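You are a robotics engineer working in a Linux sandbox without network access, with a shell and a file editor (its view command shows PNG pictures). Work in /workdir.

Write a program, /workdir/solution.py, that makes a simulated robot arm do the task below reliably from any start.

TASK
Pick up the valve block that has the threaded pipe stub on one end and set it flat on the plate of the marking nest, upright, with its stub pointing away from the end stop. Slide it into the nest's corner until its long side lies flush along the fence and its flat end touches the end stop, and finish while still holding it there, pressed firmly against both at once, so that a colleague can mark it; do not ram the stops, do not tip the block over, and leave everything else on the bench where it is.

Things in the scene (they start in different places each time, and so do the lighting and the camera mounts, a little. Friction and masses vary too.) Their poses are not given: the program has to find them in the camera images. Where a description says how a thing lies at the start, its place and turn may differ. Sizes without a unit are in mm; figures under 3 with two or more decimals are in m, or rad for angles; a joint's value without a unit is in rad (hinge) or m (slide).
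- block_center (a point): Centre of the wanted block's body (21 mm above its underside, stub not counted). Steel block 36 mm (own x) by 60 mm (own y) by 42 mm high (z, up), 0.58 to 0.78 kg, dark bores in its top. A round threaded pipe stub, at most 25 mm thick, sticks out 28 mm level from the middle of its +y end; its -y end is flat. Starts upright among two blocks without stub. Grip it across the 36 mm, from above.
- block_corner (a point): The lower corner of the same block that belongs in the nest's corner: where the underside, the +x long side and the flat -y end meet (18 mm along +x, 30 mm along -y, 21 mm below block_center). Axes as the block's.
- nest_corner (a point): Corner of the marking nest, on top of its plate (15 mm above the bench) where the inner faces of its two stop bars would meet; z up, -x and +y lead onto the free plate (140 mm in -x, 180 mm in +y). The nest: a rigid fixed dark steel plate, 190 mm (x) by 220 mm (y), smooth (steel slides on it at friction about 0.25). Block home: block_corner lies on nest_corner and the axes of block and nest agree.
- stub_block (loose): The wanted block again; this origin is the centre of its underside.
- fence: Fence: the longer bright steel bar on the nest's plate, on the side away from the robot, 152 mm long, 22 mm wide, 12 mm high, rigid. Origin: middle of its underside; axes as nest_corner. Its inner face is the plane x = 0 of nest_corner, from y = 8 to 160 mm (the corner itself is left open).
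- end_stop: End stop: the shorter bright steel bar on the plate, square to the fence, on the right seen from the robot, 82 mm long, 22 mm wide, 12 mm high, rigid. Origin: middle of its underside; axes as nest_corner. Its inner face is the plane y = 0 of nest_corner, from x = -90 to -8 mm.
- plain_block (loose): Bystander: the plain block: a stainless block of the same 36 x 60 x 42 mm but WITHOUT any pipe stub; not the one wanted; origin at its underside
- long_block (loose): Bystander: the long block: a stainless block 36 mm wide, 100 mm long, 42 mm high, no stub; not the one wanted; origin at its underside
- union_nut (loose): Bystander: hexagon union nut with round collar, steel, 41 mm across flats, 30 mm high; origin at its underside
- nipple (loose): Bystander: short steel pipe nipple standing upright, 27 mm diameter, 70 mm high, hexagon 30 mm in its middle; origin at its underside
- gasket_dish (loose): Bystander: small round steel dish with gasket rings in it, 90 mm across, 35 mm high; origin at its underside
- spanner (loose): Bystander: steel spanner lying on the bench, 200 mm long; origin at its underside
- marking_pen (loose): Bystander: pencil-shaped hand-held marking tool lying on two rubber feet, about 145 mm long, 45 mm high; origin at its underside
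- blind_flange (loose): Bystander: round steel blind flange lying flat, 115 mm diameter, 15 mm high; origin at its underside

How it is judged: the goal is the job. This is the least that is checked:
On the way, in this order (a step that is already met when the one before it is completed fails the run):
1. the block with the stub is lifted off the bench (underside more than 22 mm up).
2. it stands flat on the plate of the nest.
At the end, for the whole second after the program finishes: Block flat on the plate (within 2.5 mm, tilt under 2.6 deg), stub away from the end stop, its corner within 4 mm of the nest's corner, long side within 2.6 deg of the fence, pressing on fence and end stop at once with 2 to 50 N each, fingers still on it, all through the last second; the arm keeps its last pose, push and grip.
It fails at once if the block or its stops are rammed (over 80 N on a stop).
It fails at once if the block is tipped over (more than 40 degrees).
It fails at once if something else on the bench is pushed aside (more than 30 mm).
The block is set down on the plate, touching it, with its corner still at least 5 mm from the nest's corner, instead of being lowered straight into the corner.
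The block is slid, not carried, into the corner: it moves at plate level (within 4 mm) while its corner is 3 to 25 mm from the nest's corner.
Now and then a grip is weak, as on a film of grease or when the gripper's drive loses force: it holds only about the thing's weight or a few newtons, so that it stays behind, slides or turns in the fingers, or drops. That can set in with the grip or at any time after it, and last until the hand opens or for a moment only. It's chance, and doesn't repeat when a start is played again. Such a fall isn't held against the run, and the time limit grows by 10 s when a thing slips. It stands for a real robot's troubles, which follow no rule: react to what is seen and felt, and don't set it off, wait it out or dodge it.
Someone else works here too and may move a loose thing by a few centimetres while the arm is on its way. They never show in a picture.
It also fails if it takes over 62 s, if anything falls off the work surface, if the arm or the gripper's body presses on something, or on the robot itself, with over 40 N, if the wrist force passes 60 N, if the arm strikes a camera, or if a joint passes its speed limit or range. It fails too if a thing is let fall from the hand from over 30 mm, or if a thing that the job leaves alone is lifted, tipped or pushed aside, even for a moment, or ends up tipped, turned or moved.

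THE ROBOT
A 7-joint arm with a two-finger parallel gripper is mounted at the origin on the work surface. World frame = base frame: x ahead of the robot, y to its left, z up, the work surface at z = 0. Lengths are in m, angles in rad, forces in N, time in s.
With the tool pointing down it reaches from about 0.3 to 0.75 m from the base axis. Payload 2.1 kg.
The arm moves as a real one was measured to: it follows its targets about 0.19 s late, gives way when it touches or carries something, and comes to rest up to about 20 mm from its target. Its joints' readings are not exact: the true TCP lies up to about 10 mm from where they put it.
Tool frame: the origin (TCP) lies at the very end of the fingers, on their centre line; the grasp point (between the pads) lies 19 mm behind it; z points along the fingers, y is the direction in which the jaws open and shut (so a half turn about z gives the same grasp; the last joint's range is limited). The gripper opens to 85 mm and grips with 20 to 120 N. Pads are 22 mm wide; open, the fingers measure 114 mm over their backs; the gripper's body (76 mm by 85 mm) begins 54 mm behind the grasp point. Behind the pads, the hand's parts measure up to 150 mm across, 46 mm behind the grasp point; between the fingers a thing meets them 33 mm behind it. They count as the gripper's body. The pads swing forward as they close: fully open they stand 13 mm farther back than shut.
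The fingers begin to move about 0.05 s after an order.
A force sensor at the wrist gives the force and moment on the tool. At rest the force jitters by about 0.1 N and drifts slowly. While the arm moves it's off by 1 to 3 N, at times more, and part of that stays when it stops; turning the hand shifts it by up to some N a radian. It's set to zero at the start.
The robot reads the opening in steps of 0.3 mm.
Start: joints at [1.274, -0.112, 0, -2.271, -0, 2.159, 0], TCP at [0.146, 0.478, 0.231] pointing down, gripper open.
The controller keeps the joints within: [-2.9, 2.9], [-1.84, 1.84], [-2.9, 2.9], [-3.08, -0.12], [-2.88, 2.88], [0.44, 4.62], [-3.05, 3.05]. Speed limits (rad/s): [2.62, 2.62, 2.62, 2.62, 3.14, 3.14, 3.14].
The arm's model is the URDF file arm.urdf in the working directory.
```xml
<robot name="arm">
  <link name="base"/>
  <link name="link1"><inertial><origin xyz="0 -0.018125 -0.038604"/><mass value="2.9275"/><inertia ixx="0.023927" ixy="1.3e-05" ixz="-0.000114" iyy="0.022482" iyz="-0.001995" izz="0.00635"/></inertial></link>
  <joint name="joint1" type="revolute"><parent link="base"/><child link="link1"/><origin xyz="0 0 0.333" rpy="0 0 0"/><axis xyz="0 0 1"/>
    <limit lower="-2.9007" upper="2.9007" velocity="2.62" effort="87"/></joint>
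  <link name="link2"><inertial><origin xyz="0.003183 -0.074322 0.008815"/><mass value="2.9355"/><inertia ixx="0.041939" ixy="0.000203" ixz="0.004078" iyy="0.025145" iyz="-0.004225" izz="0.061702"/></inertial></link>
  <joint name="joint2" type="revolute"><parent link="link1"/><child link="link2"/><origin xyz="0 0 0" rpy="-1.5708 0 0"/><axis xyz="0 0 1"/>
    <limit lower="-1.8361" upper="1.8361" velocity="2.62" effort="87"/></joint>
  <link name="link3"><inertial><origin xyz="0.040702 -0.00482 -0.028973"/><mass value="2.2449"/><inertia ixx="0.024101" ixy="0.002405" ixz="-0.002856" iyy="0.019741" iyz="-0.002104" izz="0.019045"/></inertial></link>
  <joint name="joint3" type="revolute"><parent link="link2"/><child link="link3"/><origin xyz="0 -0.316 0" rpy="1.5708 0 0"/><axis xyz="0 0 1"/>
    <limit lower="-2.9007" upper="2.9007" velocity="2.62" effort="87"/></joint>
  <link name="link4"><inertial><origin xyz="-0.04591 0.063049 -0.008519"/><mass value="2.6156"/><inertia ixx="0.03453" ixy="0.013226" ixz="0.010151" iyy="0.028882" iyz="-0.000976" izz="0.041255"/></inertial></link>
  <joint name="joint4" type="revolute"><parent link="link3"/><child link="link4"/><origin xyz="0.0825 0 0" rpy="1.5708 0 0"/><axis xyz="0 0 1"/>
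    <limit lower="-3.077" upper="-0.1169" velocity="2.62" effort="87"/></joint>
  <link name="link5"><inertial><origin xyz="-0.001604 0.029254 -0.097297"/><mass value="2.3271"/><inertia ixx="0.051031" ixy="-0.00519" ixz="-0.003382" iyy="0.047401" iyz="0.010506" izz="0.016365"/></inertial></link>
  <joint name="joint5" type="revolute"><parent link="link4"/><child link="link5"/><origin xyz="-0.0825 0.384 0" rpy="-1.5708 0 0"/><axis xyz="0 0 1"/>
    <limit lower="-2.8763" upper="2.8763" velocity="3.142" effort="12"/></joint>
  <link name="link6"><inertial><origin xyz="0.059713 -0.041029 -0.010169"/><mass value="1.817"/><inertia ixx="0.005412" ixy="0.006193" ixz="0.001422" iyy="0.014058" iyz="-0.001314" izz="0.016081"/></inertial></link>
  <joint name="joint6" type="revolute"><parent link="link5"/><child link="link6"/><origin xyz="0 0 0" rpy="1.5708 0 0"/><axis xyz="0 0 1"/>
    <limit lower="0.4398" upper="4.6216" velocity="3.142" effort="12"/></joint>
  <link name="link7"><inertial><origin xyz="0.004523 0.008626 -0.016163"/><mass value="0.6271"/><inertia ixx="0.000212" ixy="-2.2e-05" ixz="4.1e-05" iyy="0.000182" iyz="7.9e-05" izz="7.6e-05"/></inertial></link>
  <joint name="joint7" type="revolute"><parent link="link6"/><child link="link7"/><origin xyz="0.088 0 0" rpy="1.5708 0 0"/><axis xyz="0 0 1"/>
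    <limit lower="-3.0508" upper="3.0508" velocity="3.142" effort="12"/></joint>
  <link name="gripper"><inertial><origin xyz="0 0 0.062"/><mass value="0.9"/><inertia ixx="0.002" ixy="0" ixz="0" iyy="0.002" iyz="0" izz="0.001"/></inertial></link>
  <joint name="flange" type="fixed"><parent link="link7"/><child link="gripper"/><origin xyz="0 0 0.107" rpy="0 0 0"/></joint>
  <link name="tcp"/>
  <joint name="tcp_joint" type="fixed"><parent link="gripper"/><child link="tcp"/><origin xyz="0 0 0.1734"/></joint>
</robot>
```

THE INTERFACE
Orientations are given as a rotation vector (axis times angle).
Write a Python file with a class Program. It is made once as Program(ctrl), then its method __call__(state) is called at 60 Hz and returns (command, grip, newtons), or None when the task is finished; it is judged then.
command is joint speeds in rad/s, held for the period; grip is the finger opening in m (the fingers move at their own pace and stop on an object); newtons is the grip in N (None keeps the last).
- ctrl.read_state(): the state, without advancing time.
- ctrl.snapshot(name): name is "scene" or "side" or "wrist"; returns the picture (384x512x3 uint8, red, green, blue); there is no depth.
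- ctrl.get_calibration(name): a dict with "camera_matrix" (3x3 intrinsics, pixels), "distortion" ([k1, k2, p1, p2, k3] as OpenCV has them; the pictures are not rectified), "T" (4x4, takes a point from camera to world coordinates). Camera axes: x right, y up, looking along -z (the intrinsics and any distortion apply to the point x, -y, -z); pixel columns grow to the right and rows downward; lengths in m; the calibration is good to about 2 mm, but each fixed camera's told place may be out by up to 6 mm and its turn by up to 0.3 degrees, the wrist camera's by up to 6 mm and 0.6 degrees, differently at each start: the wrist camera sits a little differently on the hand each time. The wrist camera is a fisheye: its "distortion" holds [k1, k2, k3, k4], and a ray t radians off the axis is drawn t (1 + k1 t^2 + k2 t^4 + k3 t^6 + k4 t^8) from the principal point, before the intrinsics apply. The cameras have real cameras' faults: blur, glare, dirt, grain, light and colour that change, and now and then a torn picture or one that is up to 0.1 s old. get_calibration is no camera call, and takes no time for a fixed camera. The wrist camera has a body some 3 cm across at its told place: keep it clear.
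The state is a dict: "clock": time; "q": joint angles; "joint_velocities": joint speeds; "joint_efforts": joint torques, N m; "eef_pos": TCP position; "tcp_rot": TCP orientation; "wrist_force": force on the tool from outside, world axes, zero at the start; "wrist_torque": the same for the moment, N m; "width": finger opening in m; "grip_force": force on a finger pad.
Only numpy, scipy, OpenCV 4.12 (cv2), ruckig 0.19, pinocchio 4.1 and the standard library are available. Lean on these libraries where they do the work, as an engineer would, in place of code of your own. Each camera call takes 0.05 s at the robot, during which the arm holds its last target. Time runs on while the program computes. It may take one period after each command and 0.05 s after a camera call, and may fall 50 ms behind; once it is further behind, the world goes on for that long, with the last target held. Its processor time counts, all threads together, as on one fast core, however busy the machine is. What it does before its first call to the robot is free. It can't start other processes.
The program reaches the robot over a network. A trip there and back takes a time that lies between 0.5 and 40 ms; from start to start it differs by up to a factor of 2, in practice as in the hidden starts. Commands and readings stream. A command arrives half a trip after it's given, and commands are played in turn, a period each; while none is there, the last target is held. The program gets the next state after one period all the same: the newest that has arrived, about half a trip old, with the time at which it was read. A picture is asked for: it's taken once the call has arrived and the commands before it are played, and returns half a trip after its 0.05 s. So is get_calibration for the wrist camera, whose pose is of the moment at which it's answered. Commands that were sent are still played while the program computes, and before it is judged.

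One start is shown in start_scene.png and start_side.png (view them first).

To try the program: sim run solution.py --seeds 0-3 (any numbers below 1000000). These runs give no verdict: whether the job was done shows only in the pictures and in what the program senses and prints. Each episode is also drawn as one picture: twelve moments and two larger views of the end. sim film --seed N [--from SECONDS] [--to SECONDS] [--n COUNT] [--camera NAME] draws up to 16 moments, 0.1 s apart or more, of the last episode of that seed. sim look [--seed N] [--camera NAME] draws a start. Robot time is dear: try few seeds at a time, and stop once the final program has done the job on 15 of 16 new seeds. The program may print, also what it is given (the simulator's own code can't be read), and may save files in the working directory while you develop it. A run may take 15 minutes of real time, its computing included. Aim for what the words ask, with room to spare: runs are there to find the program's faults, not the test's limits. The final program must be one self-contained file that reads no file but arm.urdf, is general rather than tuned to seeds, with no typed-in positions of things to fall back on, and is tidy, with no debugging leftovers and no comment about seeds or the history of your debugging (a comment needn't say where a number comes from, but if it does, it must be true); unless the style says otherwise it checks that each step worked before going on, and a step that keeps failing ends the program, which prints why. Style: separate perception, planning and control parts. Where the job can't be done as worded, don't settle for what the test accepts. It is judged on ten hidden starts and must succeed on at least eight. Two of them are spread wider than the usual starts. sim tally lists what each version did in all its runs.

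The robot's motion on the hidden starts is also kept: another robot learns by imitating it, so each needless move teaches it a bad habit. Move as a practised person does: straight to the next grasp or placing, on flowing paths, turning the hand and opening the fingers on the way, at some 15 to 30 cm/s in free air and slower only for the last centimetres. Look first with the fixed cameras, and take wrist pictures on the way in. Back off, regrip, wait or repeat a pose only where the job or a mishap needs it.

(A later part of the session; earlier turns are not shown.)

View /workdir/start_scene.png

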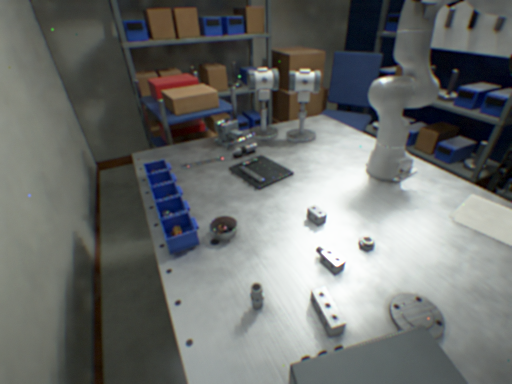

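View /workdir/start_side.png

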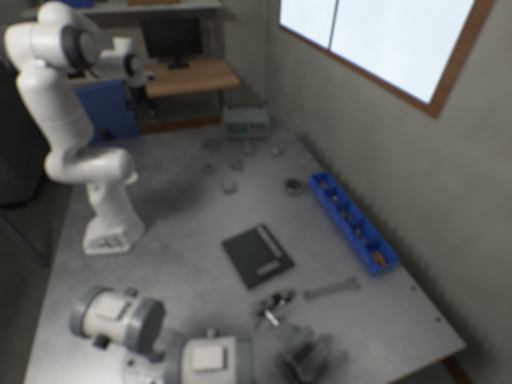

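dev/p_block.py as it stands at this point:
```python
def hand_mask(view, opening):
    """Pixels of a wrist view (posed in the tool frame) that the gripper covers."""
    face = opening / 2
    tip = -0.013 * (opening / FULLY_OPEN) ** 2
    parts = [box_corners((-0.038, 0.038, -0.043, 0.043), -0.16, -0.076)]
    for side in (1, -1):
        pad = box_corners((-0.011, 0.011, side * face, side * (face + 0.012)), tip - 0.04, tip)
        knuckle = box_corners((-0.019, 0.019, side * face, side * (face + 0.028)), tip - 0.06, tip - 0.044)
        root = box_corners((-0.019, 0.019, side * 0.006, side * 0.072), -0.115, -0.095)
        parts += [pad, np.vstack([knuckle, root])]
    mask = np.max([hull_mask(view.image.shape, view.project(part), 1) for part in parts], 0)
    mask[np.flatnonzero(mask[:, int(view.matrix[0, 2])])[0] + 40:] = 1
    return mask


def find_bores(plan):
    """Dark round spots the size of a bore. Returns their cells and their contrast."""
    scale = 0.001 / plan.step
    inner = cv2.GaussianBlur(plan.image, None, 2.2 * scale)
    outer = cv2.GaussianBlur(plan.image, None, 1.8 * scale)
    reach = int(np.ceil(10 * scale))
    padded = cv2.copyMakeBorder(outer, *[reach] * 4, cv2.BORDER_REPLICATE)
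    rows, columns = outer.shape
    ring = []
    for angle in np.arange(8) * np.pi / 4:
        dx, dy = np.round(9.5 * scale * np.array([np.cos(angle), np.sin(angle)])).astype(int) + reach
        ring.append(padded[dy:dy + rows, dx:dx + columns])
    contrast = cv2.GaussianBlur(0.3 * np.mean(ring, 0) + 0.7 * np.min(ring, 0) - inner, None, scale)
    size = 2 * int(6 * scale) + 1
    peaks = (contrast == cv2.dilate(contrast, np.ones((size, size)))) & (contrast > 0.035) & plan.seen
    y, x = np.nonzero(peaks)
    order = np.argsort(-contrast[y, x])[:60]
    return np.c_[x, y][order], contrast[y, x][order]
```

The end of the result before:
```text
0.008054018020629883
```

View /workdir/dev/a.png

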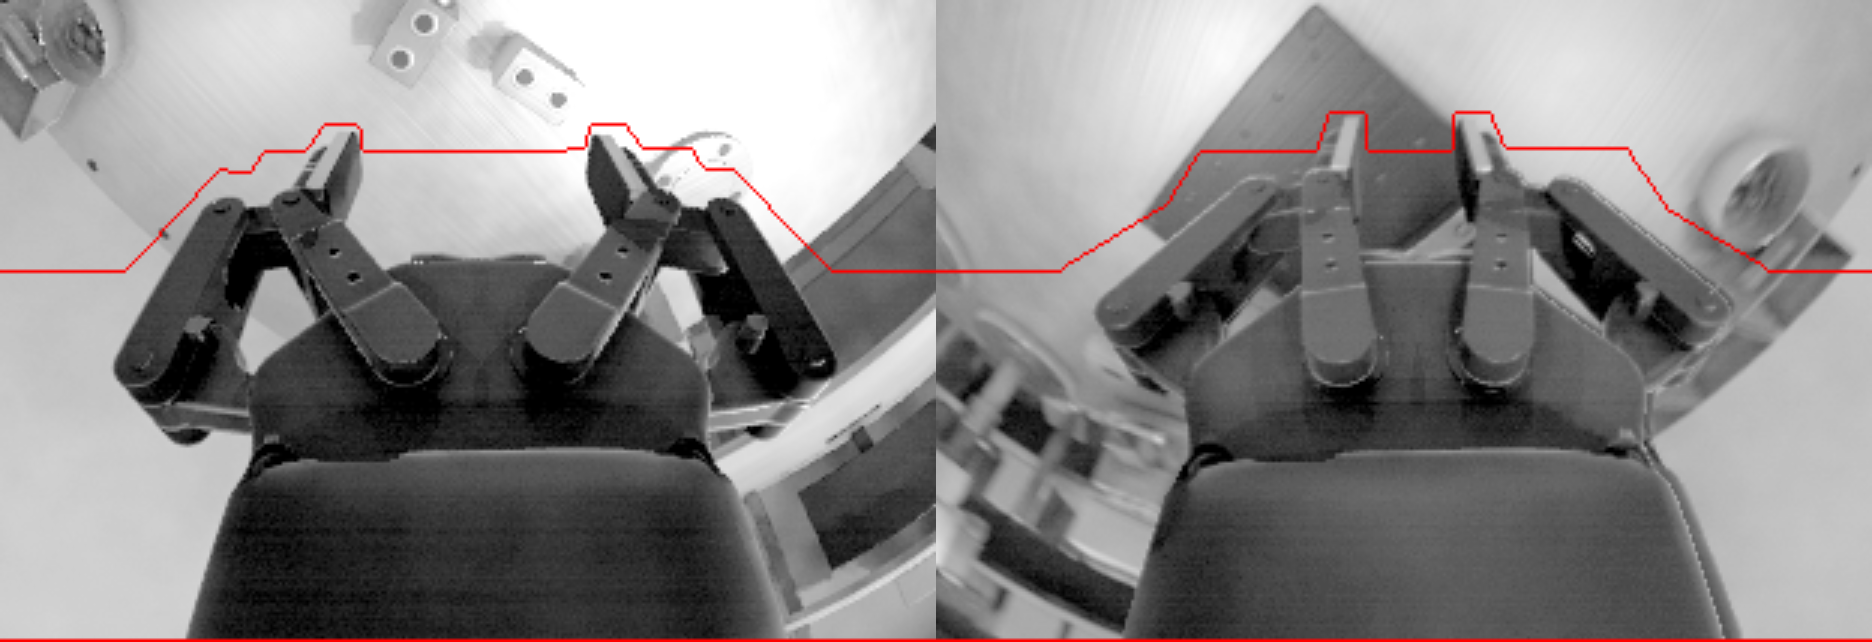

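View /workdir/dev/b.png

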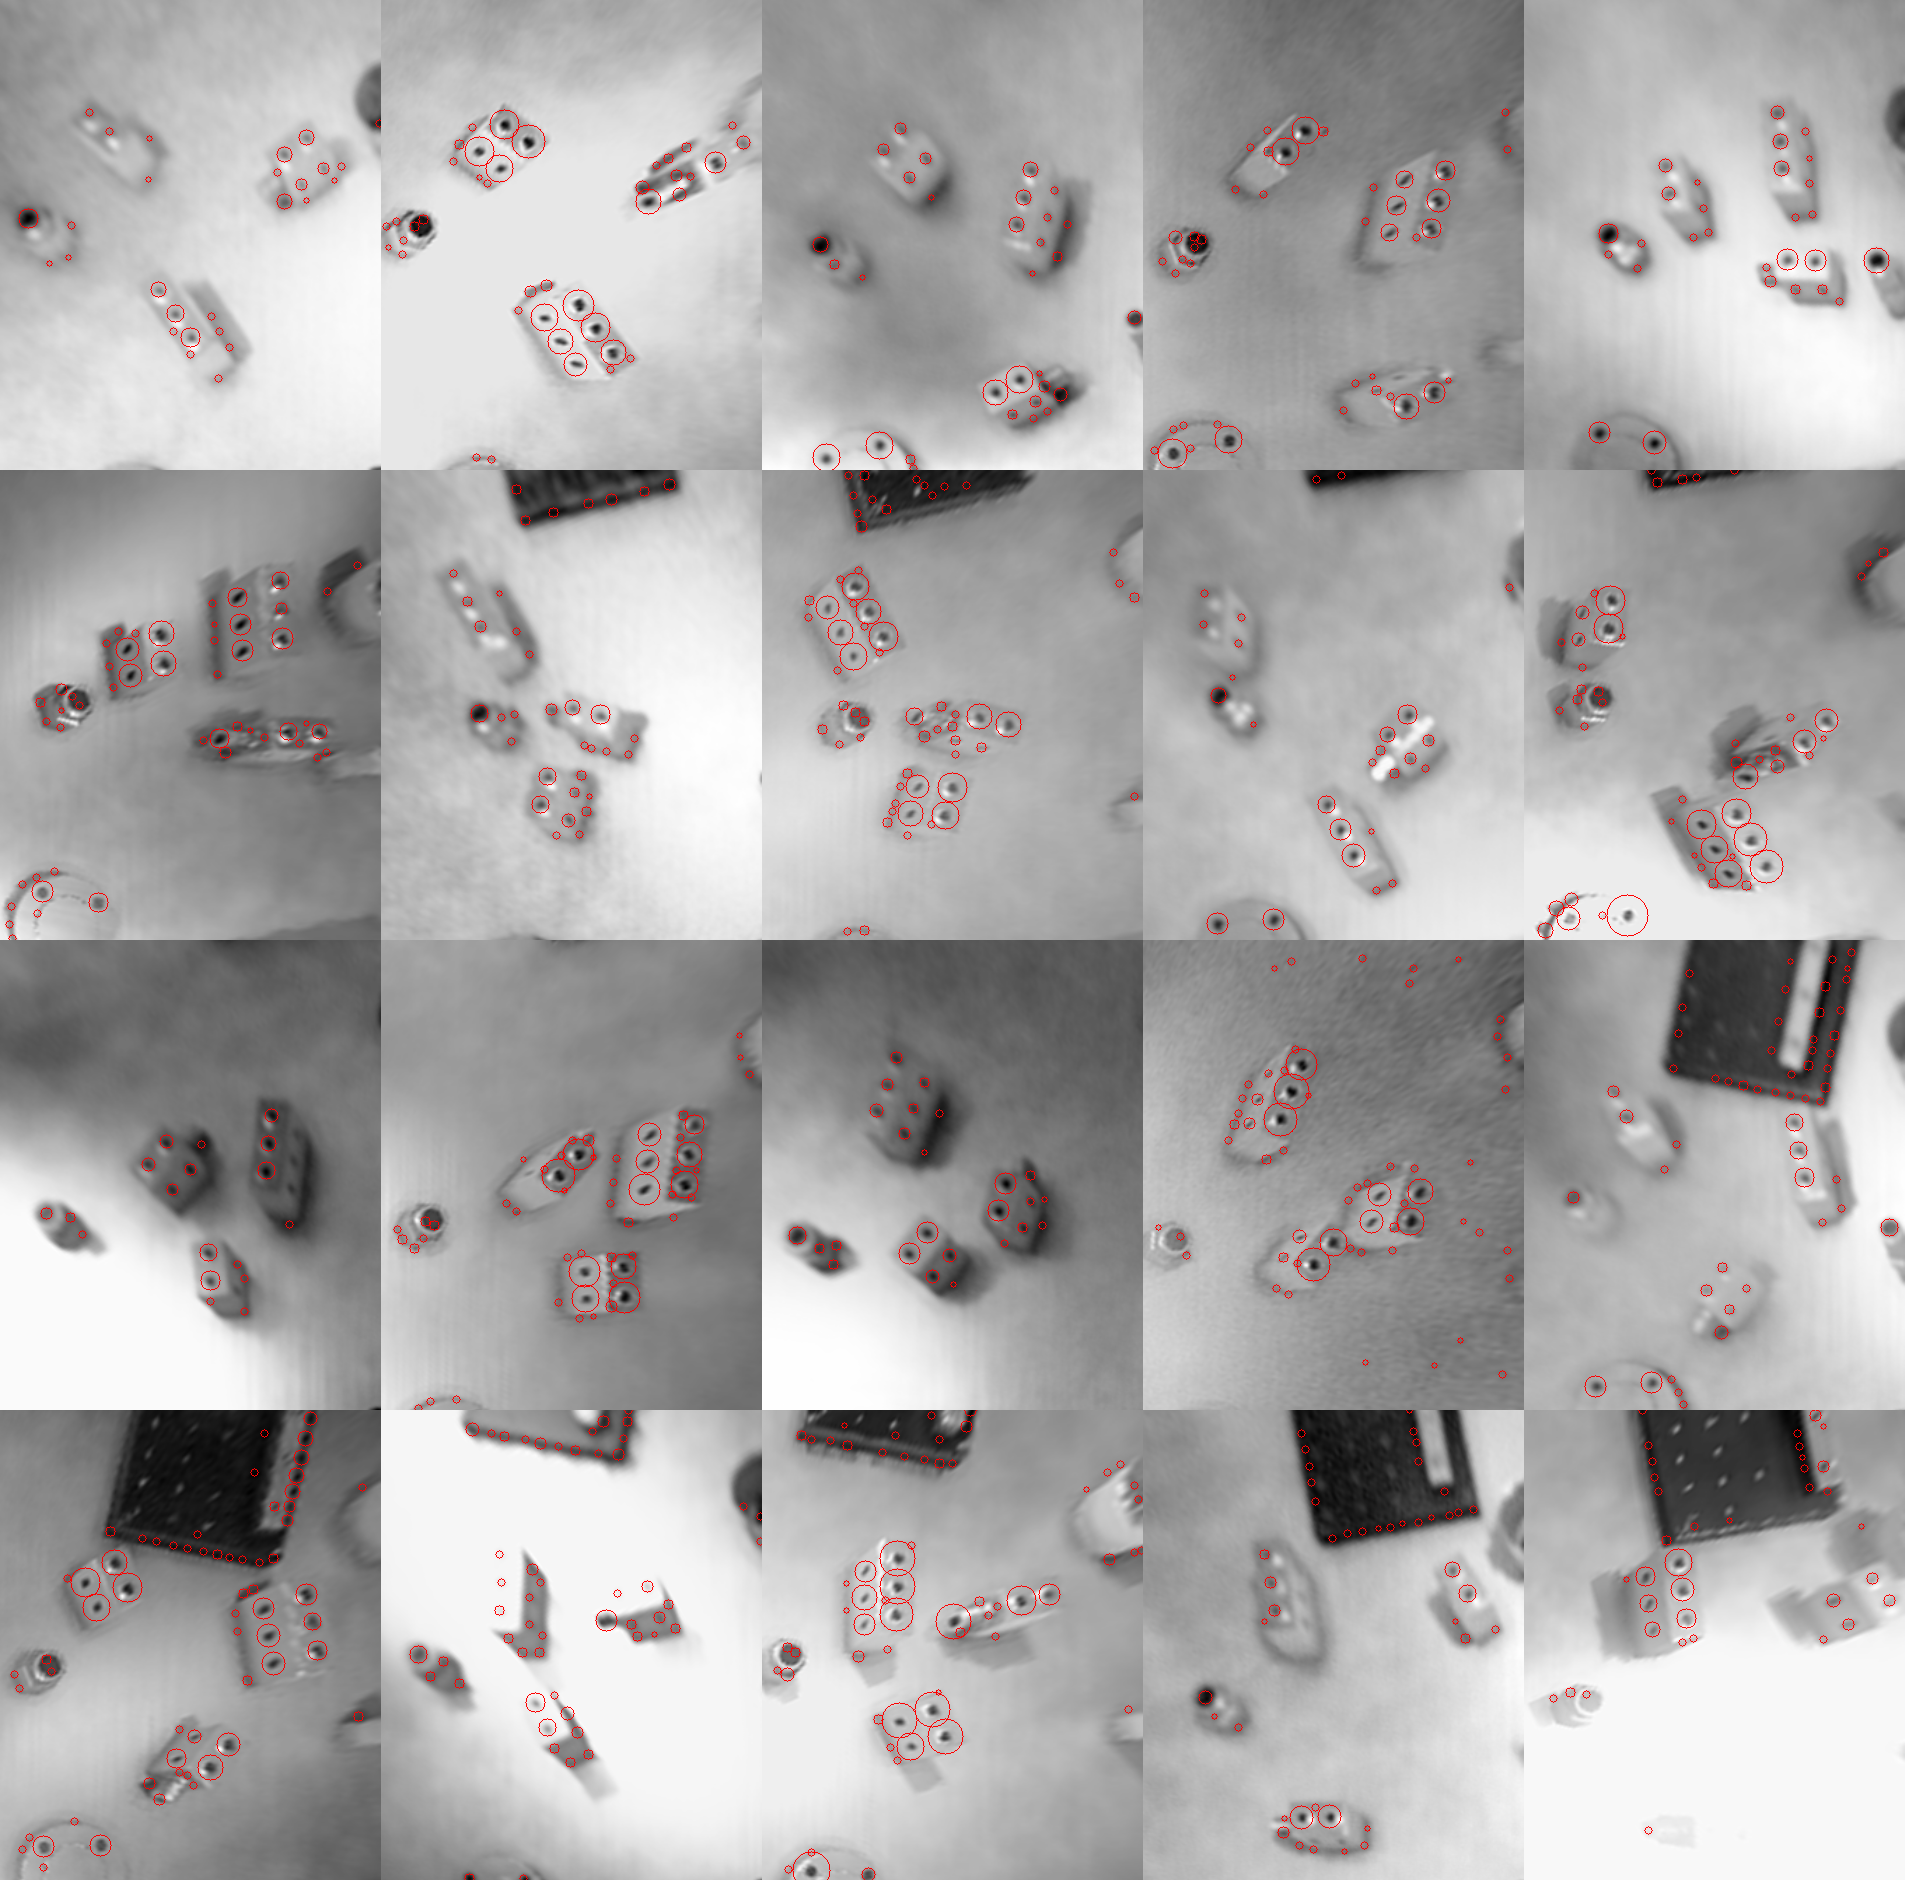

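```bash
cd /workdir/dev; cat > p_block.py <<'E'
def hand_mask(view, opening):
    """Pixels of a wrist view (posed in the tool frame) that the gripper covers."""
    face = opening / 2
    tip = -0.013 * (opening / FULLY_OPEN) ** 3
    parts = [np.vstack([box_corners((-0.012, 0.012, -0.025, 0.025), -0.08, -0.074),
                        box_corners((-0.036, 0.036, -0.038, 0.038), -0.17, -0.125)])]
    for side in (1, -1):
        pad = box_corners((-0.011, 0.011, side * face, side * (face + 0.012)), tip - 0.045, tip)
        knuckle = box_corners((-0.015, 0.015, side * face, side * (face + 0.026)), tip - 0.056, tip - 0.046)
        root = box_corners((-0.018, 0.018, side * 0.008, side * 0.068), -0.115, -0.105)
        parts += [pad, np.vstack([knuckle, root])]
    return np.max([hull_mask(view.image.shape, view.project(part), 1) for part in parts], 0)


def bore_contrast(plan):
    """How much darker than all its surroundings a spot the size of a bore is, cell by cell."""
    scale = 0.001 / plan.step
    smooth = cv2.GaussianBlur(plan.image, None, 2.0 * scale)
    reach = int(np.ceil(10 * scale))
    padded = cv2.copyMakeBorder(smooth, *[reach] * 4, cv2.BORDER_REPLICATE)
    rows, columns = smooth.shape
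    ring = []
    for angle in np.arange(8) * np.pi / 4:
        dx, dy = np.round(9.5 * scale * np.array([np.cos(angle), np.sin(angle)])).astype(int) + reach
        ring.append(padded[dy:dy + rows, dx:dx + columns])
    contrast = 0.3 * np.mean(ring, 0) + 0.7 * np.min(ring, 0) - smooth
    return cv2.GaussianBlur(contrast, None, 1.5 * scale) * plan.seen


def read(image, cells):
    return cv2.remap(image, np.asarray(cells, np.float32), None, cv2.INTER_LINEAR)


@dataclass
class Sighting:
    """A block seen in one view: the pose of its top's middle, with +y along its length."""
    pose: np.ndarray
    long: bool
    score: float
    stub: np.ndarray = None     # evidence for a stub on the +y end and on the -y end


def block_score(view, plan, spots, slopes, middles, axes, long):
    """How well blocks with the given top middles and length axes explain bores and edges."""
    across = axes[:, [1, 0, 2]] * [1, -1, 0]
    across *= np.sign(np.sum(across * (view.eye - middles), 1))[:, None]
    axes = axes * np.sign(np.sum(axes * (view.eye - middles), 1))[:, None]
    frames = np.stack([across, axes, np.broadcast_to([0.0, 0.0, 1.0], axes.shape)], 1)

    def cells(points):
        return plan.cells(view.onto_level(np.asarray(points) @ frames + middles[:, None], plan.pose[2]))

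    bores = np.array([-1, 0, 1] if long else [-0.5, 0.5]) * BORE_PITCH
    x, y, z = BLOCK_WIDTH / 2, 0.05 if long else BLOCK_LENGTH / 2, -BLOCK_HEIGHT
    top = read(spots, cells([(0, b, 0) for b in bores]))
    side = read(spots, cells([(x, b, z / 2) for b in bores]))
    sight = view.eye - middles
    side_in_view = np.clip(2.5 * np.sum(across * sight, 1) / np.linalg.norm(sight, axis=1) - 0.3, 0, 1)

    loop = [(-x, -y, 0), (x, -y, 0), (x, -y, z), (x, y, z), (-x, y, z), (-x, y, 0), (-x, -y, 0)]
    rows = np.array([row for a, b in zip(loop, loop[1:]) for row in edge_samples(a, b, (0, 0, 0), 0.006)])
    at = cells(rows[:, 0])
    tangent = cells(rows[:, 0] + 1e-3 * rows[:, 1]) - at
    length = np.linalg.norm(tangent, axis=2)
    tangent /= length[..., None] + 1e-9
    normal = tangent[..., ::-1] * [1, -1]
    crossing = np.max([abs(np.sum(read(slopes, at + shift * normal) * normal, 2)) for shift in (-1.5, 0, 1.5)], 0)
    along = abs(np.sum(read(slopes, at) * tangent, 2))
    edges = np.sum(length * (crossing - along) / (crossing + along + 0.008), 1) / length.sum(1)

    strength = top / (abs(top) + 0.08)
    return (0.5 * (strength.mean(1) + strength.min(1)) + 1.5 * edges
            + 0.4 * side_in_view * (np.mean(side / (abs(side) + 0.06), 1) - 0.3))


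def find_blocks(view, middle, half_size, step=0.0015):
    """Blocks whose tops lie at the level of `middle`, found by their rows of dark bores."""
    plan = Plan(view, np.r_[middle, 0.0], half_size, step)
    contrast = bore_contrast(plan)
    size = 2 * int(0.006 / step) + 1
    y, x = np.nonzero((contrast == cv2.dilate(contrast, np.ones((size, size)))) & (contrast > 0.025))
    order = np.argsort(-contrast[y, x])[:150]
    bores = plan.world(np.c_[x, y][order])
    spots = cv2.dilate(np.maximum(contrast, 0), cv2.getStructuringElement(cv2.MORPH_ELLIPSE, (5, 5)))
    smooth = cv2.GaussianBlur(plan.image, None, 0.0015 / step)
    slopes = np.dstack(np.gradient(smooth)[::-1]) * (0.001 / step)

    gaps = np.linalg.norm(bores[:, None] - bores, axis=2)
    candidates = []
    for long in (False, True):
        first, second = np.nonzero(np.triu(abs(gaps - BORE_PITCH * (1 + long)) < 0.005))
        if len(first):
            middles = (bores[first] + bores[second]) / 2
            axes = (bores[second] - bores[first]) / gaps[first, second][:, None]
            scores = block_score(view, plan, spots, slopes, middles, axes, long)
            candidates += [Sighting(np.r_[m, np.arctan2(-a[0], a[1])], long, s)
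                           for m, a, s in zip(middles, axes, scores) if s > 0.6]
    kept = []
    for block in sorted(candidates, key=lambda b: -b.score - 0.2 * b.long):
        if all(np.linalg.norm(block.pose[:2] - other.pose[:2]) > 0.05 for other in kept):
            kept.append(block)
    return kept[:6]
E
cat >> data.py <<'E'
def show(v,B,c=(.53,.23,.042),half=(.2,.25),step=.0012):
    pl=Plan(v,np.r_[c,0],half,step); im=rgb(pl.image)
    for b in B:
        h=.05 if b.long else .03
        P=pl.cells(v.onto_level(place(b.pose,[(-.018,-h,0),(.018,-h,0),(.018,h,0),(-.018,h,0)]),c[2]))
        cv2.polylines(im,[P.round().astype('i4')],True,(0,0,255) if b.long else (255,0,0))
        cv2.putText(im,'%.2f'%b.score,tuple(P.max(0).astype(int).tolist()),0,.45,(0,130,0),1,cv2.LINE_AA)
        if b.stub is not None and not b.long:
            for s,e in zip((1,-1),b.stub):
                p=pl.cells(place(b.pose,(0,s*.06,0))); cv2.putText(im,'%.1f'%e,(int(p[0])-12,int(p[1])+4),0,.45,(255,0,255),1,cv2.LINE_AA)
    return im
E
cat > v.py <<'E'
exec(open('data.py').read())
V=tour_views(4); ims=[]
for v in (V[6],V[9]):
    im=rgb(v.image); cv2.drawContours(im,cv2.findContours(v.hidden,0,2)[0],-1,(255,0,0)); ims.append(cv2.resize(im[170:,100:412],None,fx=2,fy=2))
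save('c',grid(ims,2))
ims=[]
for i in range(20):
  for v in start_views(i):
    t=time.time();B=find_blocks(v,(.53,.23,.042),(.22,.25)); dt=time.time()-t
    ims.append(show(v,B)); cv2.putText(ims[-1],str(i),(5,20),0,.7,(255,255,0),2)
print(dt)
save('a',grid(ims[:24],6));save('b',grid(ims[24:],6))
E
OMP_NUM_THREADS=1 python v.py
```

View /workdir/dev/a.png

View /workdir/dev/b.png

View /workdir/dev/c.png

```text
0.013443708419799805
```

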